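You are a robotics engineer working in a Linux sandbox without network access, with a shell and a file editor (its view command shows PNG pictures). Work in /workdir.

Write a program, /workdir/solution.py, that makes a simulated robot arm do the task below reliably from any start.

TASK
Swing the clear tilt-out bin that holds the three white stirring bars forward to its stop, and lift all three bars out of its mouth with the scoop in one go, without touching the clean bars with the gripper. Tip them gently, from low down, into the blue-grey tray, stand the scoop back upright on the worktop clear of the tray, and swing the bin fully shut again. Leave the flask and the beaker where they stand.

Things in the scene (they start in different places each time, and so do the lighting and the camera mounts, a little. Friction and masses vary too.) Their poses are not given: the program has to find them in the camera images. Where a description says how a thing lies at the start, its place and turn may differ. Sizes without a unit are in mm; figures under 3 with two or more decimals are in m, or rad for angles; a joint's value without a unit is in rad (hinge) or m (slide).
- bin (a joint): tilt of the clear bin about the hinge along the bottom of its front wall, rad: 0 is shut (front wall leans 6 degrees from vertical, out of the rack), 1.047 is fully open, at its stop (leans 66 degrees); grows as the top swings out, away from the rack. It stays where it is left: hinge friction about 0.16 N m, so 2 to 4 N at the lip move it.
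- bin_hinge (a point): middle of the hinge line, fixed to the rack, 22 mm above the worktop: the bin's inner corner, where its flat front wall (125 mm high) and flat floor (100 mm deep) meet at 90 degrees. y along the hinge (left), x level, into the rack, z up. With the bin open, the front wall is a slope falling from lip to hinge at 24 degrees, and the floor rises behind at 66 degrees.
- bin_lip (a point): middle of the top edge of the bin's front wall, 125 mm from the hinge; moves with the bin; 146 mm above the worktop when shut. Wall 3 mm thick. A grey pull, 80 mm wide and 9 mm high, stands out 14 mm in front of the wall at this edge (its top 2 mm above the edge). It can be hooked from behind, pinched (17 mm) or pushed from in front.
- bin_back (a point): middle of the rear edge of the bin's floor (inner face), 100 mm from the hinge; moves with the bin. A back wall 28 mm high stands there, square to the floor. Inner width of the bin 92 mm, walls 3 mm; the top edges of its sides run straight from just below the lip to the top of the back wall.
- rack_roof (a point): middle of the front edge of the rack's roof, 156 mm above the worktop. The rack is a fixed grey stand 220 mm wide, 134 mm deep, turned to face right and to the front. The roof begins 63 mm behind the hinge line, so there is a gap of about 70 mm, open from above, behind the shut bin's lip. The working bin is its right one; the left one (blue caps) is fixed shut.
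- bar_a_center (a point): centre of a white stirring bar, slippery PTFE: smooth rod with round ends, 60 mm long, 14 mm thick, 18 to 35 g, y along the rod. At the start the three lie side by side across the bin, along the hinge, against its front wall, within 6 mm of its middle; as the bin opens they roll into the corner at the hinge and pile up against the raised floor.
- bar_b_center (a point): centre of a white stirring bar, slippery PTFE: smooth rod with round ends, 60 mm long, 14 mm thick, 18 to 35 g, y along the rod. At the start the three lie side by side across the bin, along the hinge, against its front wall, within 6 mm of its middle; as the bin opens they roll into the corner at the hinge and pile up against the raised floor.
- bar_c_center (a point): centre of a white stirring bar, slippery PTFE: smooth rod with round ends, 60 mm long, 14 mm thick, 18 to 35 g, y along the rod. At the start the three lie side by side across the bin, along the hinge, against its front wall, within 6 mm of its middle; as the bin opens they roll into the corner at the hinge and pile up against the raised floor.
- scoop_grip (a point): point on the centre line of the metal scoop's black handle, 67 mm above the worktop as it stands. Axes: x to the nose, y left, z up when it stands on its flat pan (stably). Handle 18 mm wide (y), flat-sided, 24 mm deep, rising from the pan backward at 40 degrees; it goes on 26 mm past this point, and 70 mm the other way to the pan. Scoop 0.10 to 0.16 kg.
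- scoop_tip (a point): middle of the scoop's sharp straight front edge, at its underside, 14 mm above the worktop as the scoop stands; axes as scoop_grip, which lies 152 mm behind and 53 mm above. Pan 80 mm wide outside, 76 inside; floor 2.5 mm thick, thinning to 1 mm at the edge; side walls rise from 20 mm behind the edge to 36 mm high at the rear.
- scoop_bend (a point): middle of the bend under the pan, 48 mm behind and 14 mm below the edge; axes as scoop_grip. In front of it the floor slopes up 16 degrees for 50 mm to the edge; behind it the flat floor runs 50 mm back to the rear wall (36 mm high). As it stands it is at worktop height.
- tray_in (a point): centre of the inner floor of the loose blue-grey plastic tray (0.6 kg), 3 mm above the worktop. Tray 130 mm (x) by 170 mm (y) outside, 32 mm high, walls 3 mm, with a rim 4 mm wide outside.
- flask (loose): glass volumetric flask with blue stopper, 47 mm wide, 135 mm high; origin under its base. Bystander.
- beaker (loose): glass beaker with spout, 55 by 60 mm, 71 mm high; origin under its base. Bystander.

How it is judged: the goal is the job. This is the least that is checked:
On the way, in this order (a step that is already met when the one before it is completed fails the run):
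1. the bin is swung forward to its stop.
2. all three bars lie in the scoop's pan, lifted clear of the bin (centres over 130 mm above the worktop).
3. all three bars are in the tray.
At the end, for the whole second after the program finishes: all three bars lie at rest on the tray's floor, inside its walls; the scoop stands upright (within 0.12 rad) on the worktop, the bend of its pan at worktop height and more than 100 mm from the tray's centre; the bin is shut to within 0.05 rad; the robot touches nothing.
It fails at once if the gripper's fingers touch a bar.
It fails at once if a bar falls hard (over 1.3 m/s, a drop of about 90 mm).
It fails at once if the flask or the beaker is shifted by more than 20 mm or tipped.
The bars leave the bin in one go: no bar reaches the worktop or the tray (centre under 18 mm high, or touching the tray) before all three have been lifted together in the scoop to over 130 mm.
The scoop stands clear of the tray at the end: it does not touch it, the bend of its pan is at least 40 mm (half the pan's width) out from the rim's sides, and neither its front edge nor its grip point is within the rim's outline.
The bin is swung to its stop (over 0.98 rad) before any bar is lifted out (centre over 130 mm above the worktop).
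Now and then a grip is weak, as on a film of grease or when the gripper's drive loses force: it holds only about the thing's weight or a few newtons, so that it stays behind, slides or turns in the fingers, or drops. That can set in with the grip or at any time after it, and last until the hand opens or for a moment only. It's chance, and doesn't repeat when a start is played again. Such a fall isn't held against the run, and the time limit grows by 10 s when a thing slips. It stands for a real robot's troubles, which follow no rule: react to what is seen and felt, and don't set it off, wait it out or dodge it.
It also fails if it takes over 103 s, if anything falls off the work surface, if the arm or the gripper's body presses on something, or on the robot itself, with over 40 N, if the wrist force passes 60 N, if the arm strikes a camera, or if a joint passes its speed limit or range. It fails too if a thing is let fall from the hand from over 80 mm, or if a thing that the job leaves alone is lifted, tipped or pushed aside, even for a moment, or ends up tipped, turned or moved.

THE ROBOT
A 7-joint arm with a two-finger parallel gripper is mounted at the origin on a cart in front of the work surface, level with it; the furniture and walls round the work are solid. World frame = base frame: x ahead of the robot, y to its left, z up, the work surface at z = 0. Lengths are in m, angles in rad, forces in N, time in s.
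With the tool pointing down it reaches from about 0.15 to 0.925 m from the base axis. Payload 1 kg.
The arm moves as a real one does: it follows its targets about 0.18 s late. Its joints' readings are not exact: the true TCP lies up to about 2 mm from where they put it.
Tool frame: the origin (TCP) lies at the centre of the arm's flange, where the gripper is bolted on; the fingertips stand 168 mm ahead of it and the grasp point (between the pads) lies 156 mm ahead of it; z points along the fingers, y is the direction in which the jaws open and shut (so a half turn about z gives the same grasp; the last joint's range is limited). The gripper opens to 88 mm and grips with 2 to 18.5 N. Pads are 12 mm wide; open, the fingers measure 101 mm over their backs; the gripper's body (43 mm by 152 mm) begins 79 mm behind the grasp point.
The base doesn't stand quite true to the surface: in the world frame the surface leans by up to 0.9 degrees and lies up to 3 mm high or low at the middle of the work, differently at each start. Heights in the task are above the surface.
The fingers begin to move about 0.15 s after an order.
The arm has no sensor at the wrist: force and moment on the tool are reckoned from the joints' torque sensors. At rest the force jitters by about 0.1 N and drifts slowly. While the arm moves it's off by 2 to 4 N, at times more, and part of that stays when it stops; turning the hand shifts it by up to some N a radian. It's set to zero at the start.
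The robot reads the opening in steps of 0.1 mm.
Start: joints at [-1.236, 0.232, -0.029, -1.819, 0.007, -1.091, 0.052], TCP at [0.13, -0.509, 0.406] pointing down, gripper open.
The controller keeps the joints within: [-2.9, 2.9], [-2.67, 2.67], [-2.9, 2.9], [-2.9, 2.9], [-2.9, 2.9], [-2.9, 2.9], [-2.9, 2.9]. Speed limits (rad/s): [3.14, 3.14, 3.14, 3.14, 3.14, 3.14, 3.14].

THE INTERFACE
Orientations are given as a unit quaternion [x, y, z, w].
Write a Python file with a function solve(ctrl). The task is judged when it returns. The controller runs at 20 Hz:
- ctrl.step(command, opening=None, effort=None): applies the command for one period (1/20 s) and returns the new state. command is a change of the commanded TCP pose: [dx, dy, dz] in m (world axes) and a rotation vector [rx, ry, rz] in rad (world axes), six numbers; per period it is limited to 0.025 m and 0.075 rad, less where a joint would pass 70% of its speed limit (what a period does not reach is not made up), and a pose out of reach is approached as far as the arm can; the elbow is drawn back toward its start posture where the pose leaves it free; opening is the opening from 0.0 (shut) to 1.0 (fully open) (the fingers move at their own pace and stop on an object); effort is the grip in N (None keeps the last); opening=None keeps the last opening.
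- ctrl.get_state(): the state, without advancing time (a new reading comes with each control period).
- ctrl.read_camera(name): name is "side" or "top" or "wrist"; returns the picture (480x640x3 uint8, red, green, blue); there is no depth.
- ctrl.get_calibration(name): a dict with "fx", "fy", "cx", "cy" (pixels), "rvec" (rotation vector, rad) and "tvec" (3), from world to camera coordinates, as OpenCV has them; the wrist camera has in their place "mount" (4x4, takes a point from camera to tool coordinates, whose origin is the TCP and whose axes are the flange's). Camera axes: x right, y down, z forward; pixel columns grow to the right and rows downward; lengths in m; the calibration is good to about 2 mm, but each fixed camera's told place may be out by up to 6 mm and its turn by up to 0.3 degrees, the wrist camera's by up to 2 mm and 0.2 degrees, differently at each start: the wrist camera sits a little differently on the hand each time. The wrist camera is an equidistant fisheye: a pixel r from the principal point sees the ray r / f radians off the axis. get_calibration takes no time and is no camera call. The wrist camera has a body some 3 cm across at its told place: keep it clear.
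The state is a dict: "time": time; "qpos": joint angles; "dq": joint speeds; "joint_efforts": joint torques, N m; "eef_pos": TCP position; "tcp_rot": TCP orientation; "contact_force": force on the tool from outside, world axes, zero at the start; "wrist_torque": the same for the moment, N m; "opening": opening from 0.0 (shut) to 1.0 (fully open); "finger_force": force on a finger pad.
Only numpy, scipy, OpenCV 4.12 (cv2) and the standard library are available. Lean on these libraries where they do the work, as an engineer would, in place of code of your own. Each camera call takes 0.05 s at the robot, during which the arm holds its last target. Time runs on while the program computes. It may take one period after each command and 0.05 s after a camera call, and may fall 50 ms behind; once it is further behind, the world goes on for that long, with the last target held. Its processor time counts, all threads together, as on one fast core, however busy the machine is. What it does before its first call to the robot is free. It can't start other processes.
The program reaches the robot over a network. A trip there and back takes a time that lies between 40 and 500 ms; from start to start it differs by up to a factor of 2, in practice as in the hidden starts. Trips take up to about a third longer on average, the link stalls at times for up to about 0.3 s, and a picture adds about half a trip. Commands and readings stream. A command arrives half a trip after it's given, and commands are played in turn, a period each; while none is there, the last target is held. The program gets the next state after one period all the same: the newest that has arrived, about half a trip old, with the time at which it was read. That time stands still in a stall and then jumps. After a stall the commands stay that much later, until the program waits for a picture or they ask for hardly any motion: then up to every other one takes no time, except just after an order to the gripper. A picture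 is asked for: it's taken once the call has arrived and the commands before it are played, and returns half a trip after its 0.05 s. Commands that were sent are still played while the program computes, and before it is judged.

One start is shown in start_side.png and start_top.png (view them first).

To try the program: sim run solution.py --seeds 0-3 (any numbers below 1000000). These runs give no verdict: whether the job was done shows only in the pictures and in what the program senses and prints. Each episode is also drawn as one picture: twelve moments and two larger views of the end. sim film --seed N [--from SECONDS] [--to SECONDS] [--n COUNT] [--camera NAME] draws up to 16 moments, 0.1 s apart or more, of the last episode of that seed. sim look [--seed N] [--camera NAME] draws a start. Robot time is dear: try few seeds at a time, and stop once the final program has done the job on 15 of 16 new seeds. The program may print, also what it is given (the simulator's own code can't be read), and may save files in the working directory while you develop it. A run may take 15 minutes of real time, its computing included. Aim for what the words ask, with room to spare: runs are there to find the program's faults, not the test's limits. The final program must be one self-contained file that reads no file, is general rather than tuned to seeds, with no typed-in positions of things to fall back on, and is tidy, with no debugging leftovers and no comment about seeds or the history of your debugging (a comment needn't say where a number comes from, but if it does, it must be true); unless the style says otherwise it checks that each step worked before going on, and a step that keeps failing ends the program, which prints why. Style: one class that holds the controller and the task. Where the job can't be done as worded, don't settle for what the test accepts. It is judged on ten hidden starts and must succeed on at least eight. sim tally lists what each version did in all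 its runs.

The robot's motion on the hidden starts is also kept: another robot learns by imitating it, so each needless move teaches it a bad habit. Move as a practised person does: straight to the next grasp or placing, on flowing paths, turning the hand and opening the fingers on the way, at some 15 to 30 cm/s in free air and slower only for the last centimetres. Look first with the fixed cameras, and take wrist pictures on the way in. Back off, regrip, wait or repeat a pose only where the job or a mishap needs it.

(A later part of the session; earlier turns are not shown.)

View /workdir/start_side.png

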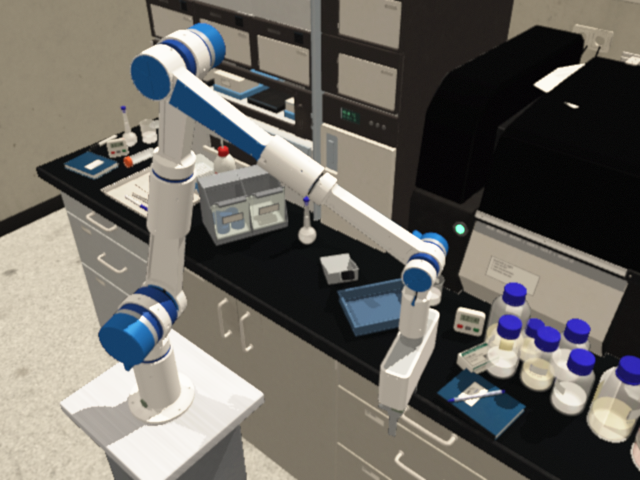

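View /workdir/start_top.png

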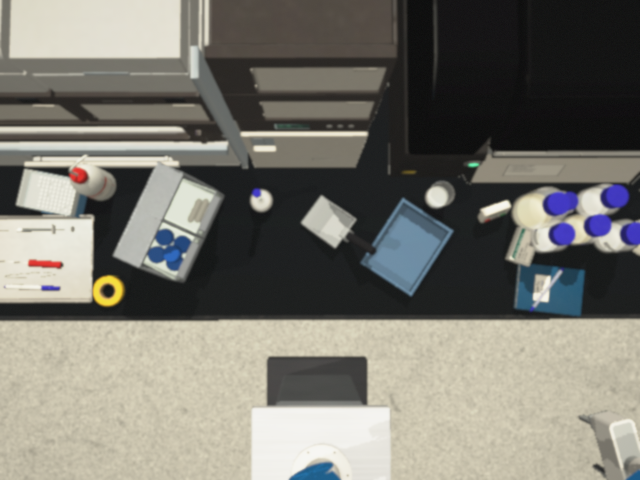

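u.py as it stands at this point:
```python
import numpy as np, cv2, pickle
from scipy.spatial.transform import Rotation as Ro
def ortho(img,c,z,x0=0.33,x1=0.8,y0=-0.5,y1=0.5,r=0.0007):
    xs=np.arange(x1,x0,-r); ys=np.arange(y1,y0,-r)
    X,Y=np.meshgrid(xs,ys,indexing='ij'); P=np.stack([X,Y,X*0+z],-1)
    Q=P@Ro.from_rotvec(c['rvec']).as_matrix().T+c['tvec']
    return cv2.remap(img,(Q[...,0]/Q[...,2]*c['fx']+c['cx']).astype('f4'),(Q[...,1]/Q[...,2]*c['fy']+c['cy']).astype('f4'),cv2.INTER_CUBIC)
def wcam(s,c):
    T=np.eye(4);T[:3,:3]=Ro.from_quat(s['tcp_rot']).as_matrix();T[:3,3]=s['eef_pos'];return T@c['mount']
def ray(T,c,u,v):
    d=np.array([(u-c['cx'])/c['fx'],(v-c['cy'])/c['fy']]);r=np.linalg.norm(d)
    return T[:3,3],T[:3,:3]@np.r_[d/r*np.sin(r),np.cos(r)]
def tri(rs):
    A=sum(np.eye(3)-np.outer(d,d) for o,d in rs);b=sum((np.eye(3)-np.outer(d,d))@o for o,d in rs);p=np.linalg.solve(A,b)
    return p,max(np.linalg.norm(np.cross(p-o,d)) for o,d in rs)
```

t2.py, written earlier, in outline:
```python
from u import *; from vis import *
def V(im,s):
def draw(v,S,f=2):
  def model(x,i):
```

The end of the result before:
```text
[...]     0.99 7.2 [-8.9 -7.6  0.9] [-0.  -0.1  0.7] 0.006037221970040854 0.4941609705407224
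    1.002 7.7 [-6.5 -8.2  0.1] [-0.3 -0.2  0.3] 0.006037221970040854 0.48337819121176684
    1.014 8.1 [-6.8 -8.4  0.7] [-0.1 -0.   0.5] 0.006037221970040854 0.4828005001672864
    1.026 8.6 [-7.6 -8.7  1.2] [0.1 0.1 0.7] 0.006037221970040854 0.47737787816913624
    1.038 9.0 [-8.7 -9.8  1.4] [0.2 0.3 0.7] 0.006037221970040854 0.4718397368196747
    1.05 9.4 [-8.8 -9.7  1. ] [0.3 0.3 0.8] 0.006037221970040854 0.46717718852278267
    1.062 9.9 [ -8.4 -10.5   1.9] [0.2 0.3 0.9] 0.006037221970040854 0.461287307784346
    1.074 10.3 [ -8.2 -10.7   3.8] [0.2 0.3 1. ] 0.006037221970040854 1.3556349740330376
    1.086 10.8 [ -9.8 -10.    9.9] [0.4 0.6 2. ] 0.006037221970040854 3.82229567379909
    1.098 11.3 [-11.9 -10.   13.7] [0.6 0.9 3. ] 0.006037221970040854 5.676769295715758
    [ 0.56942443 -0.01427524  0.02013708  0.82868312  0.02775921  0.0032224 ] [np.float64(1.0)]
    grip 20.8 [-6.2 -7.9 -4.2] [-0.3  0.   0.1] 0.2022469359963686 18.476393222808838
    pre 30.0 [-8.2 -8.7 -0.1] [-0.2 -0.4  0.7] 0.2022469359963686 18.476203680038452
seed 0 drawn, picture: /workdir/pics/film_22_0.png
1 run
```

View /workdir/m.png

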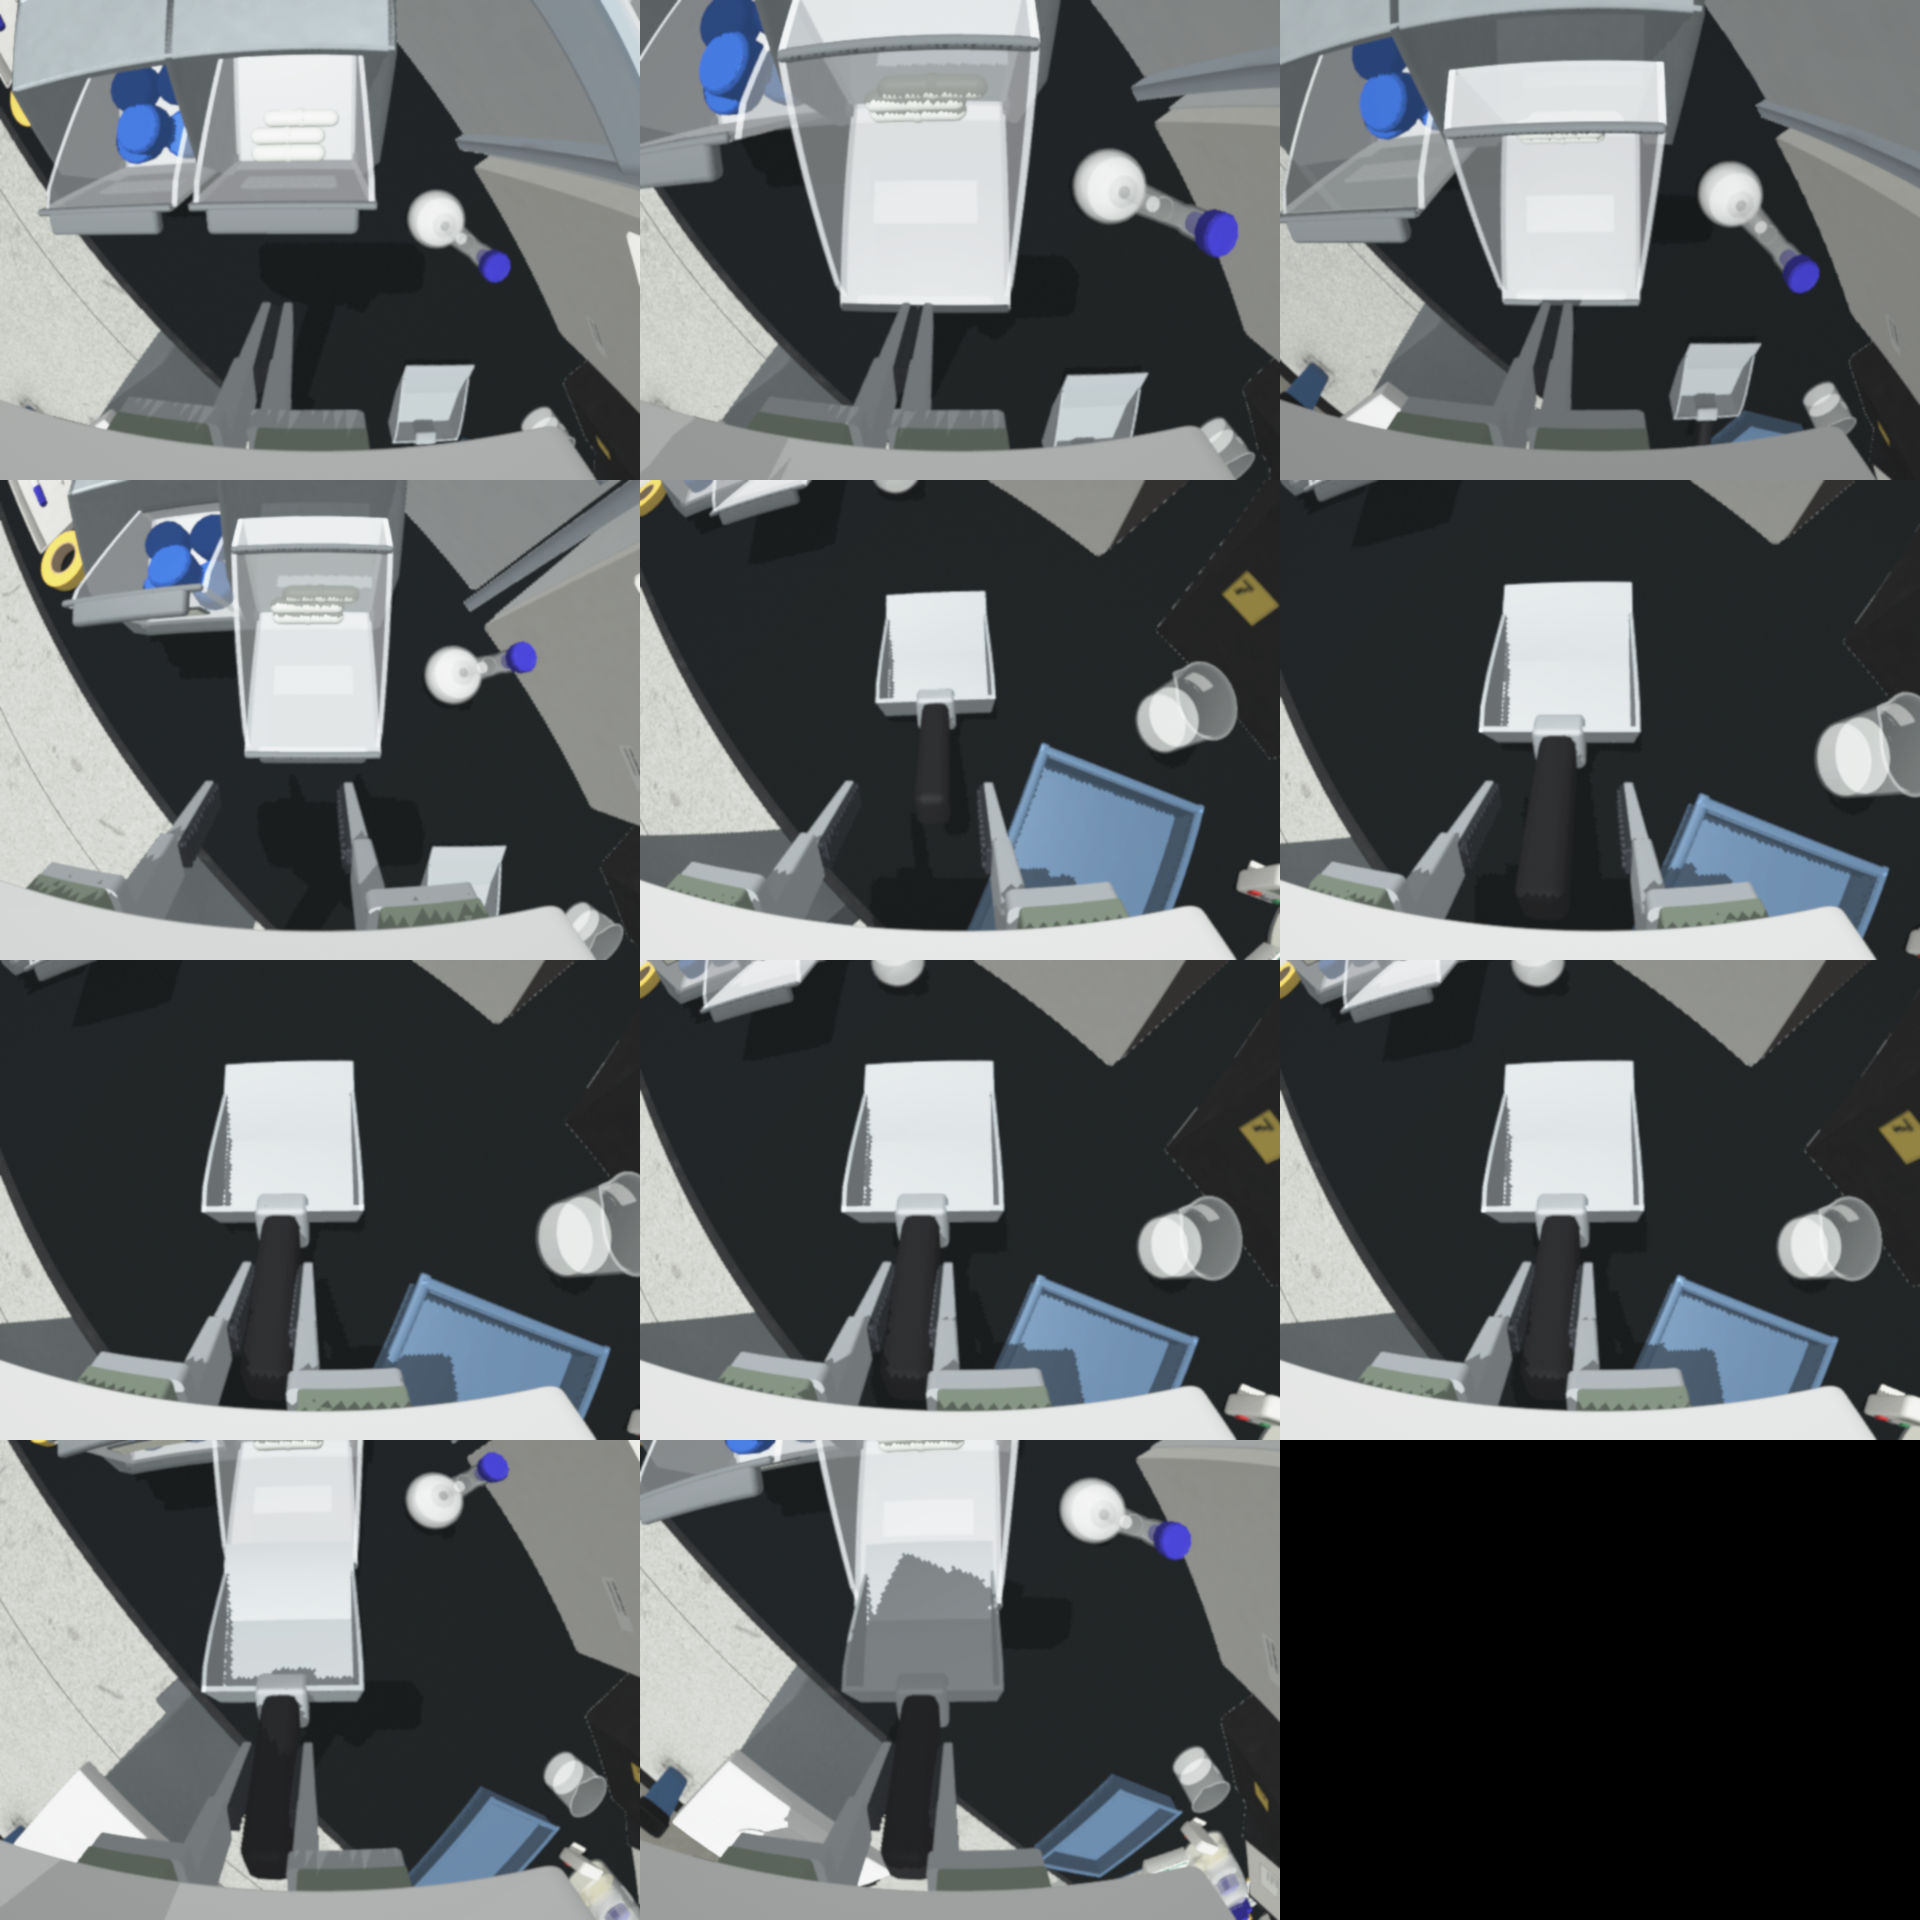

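```bash
cd /workdir; python3 -c "
from u import *
l,p,c,F=pickle.load(open('d/p2.pkl','rb'))
def crop(i,x,y,w,h,f):
  return cv2.resize(p[i][1][y:y+h,x:x+w],None,fx=f,fy=f,interpolation=cv2.INTER_CUBIC)
cv2.imwrite('m.png',np.vstack([np.hstack([crop(1,120,0,300,330,3),crop(2,130,0,300,330,3)]),np.hstack([crop(3,195,20,225,280,4),crop(7,180,70,225,280,4)])])[...,::-1])
"
```

View /workdir/m.png

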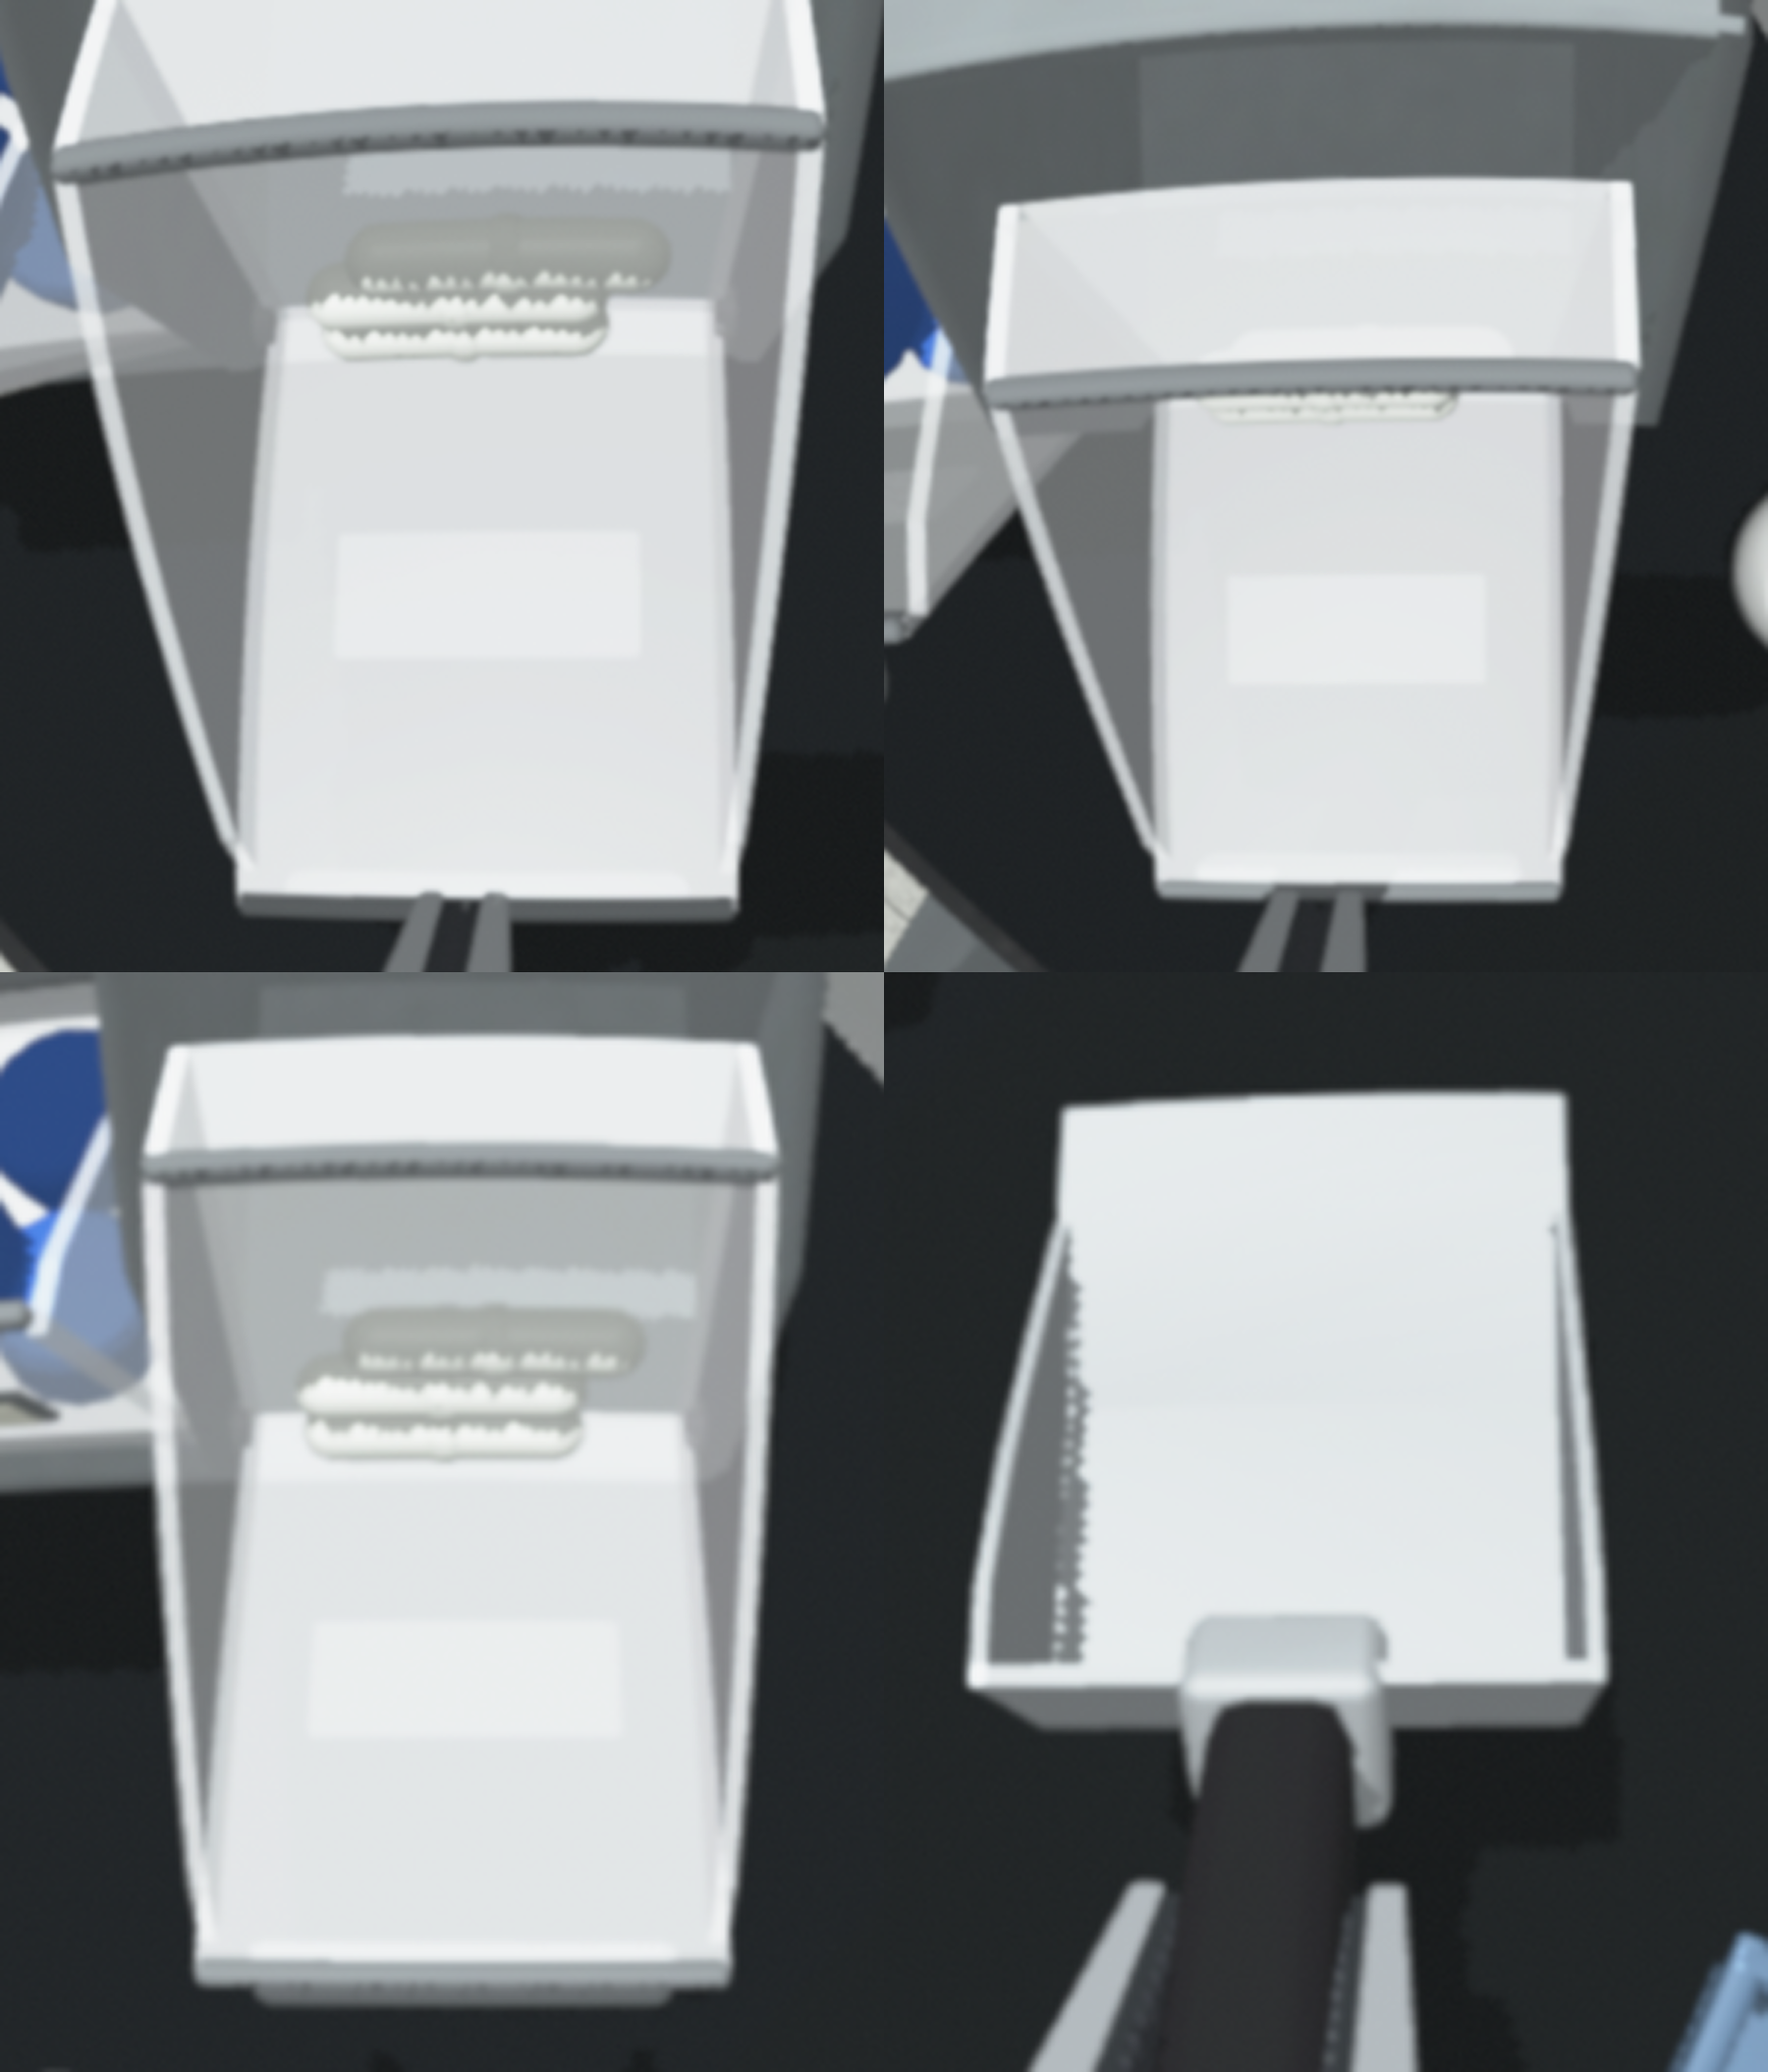

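```bash
cd /workdir; cat > t4.py <<'E'
from t2 import *
l2,p2,c,F=pickle.load(open('d/p2.pkl','rb'))
W=[(vs[2],'a'),(vs[3],'b'),(vs[4],'c'),(vs[5],'a')]+[(View(x[1],c,x[2]),k) for x,k in zip(p2[:4],'booo')]
g=dict(u0=111,u1=27,pt=108,rx=63,rz=133,rR=-56,rL=163,pv=-15,py=40,w=1.7,fv=0,fu=0,bv=100,bu=0,sv=0,su=125,ov=-3,ou=127,tv=104,tu=27,lv=99,lu=29,kv=103,ku=-3,qv=-17,qu=119,rb=127)
names=list(g); NV=len(W)
def model(x,i):
    G=type('G',(),dict(zip(names,x[12+6*NV:]))); v,k=W[i]
    ua=lambda v:G.u0+(G.u1-G.u0)*(v-9)/92
    def rim(v0,v1,m=True):
        L=[((v0,47.5-G.w,ua(v0)),(v1,47.5-G.w,ua(v1))),((v1,47.5+G.w,ua(v1)),(v0,47.5+G.w,ua(v0)))]
        return edges(*(mirrored(*L) if m else L),step=1e9)
    hi={'a':96,'b':84,'c':60,'o':96}[k]
    b=[rim(v,v+6) for v in range(12,hi,6)]
    def across(v,u,s,h=42): return edges(((v,s*h,u),(v,-s*h,u)))
    if k in'bc': b+=[edges(((G.fv,44,G.fu),(G.fv,34,G.fu)),((G.fv,-34,G.fu),(G.fv,-44,G.fu)),step=2),across(G.pv,125,1,36),edges(*mirrored(((-6,G.py,125),(-15,G.py,125))))]
    if k=='a': b+=[across(G.bv,G.bu,-1)]
    if k=='o': b+=[across(G.sv,G.su,1),across(G.ov,G.ou,1),across(G.tv,G.tu,1),across(G.lv,G.lu,-1),across(G.kv,G.ku,-1)]
    B=apply(bin_frame(STOP*(k=='o')),np.concatenate(b))
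    L=apply(pose(y=G.pt*MM)@bin_frame(0),np.concatenate([rim(v,v+6,False) for v in range(12,hi,6)]+([across(G.pv,125,1,36)] if k in 'bc' else [])))
    Rr=edges(((G.rx,160,G.rz),(G.rx,-50,G.rz)),((66,G.rR,G.rz),(120,G.rR,G.rz)),((120,G.rL,G.rz),(66,G.rL,G.rz)))
    if k=='c': Rr=edges(((G.rb,-50,G.rz),(G.rb,100,G.rz)))
    C=np.linalg.inv(v.from_world)
    return apply(C@pose(*(x[6:12]+x[12+6*i:18+6*i]))@v.from_world@pose(*x[:6]),np.concatenate([B,L,Rr]))
x0=np.r_[.585,.247,.028,52.2*DEG,0,0,np.zeros(6+6*NV),list(g.values())]
sp=np.r_[[.005]*3,.02,.01,.01,[.001]*3,[.003]*3,([.0001]*3+[.0003]*3)*NV,[1.5]*len(g)]
x,q=fit([(W[i][0],lambda x,i=i:model(x,i)) for i in range(NV)],x0,sp,(6,4,3,2))
np.set_printoptions(suppress=True,precision=2,linewidth=150)
print(x[:3]*1000,x[3:6]/DEG,x[6:12]*1000,{k:round(float(a),1) for k,a in zip(names,x[12+6*NV:])},np.round(q,2));print(x[12:12+6*NV].reshape(-1,6)*1000)
im=[draw(W[i][0],model(x,i))[:700,:900] for i in (1,3,4,5,6,7)]
cv2.imwrite('m.png',np.vstack([np.hstack(im[:2]),np.hstack(im[2:4]),np.hstack(im[4:])])[...,::-1])
E
time OMP_NUM_THREADS=1 python3 t4.py
```

View /workdir/m.png

```text
[585.51 248.14  27.64] [51.7  -0.22  0.35] [-0.    1.16 -1.24 -7.28  0.69 -0.44] {'u0': 111.7, 'u1': 28.9, 'pt': 107.9, 'rx': 62.2, 'rz': 132.4, 'rR': -55.1, 'rL': 162.0, 'pv': -16.5, 'py': 39.6, 'w': 1.8, 'fv': -0.1, 'fu': -1.0, 'bv': 102.7, 'bu': 0.4, 'sv': -0.9, 'su': 122.1, 'ov': -1.1, 'ou': 126.5, 'tv': 102.5, 'tu': 25.6, 'lv': 98.7, 'lu': 30.0, 'kv': 102.6, 'ku': -3.3, 'qv': -17.0, 'qu': 119.0, 'rb': 127.3} [0.8  0.91 0.67 0.71 0.92 0.6  0.82 0.79]
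[[ 0.   -0.02 -0.01  0.    0.01  0.09]
 [ 0.02  0.02  0.01 -0.04  0.04 -0.04]
 [ 0.06 -0.01 -0.01 -0.01  0.1   0.04]
 [ 0.01  0.02  0.02  0.02  0.02 -0.08]
 [ 0.1   0.02  0.03  0.08  0.23 -0.08]
 [ 0.04  0.04 -0.04 -0.    0.07 -0.1 ]
 [-0.09 -0.06 -0.03 -0.06 -0.17  0.14]
 [-0.13  0.    0.01 -0.06 -0.3   0.  ]]

real	0m22.587s
user	0m22.387s
sys	0m0.157s
```

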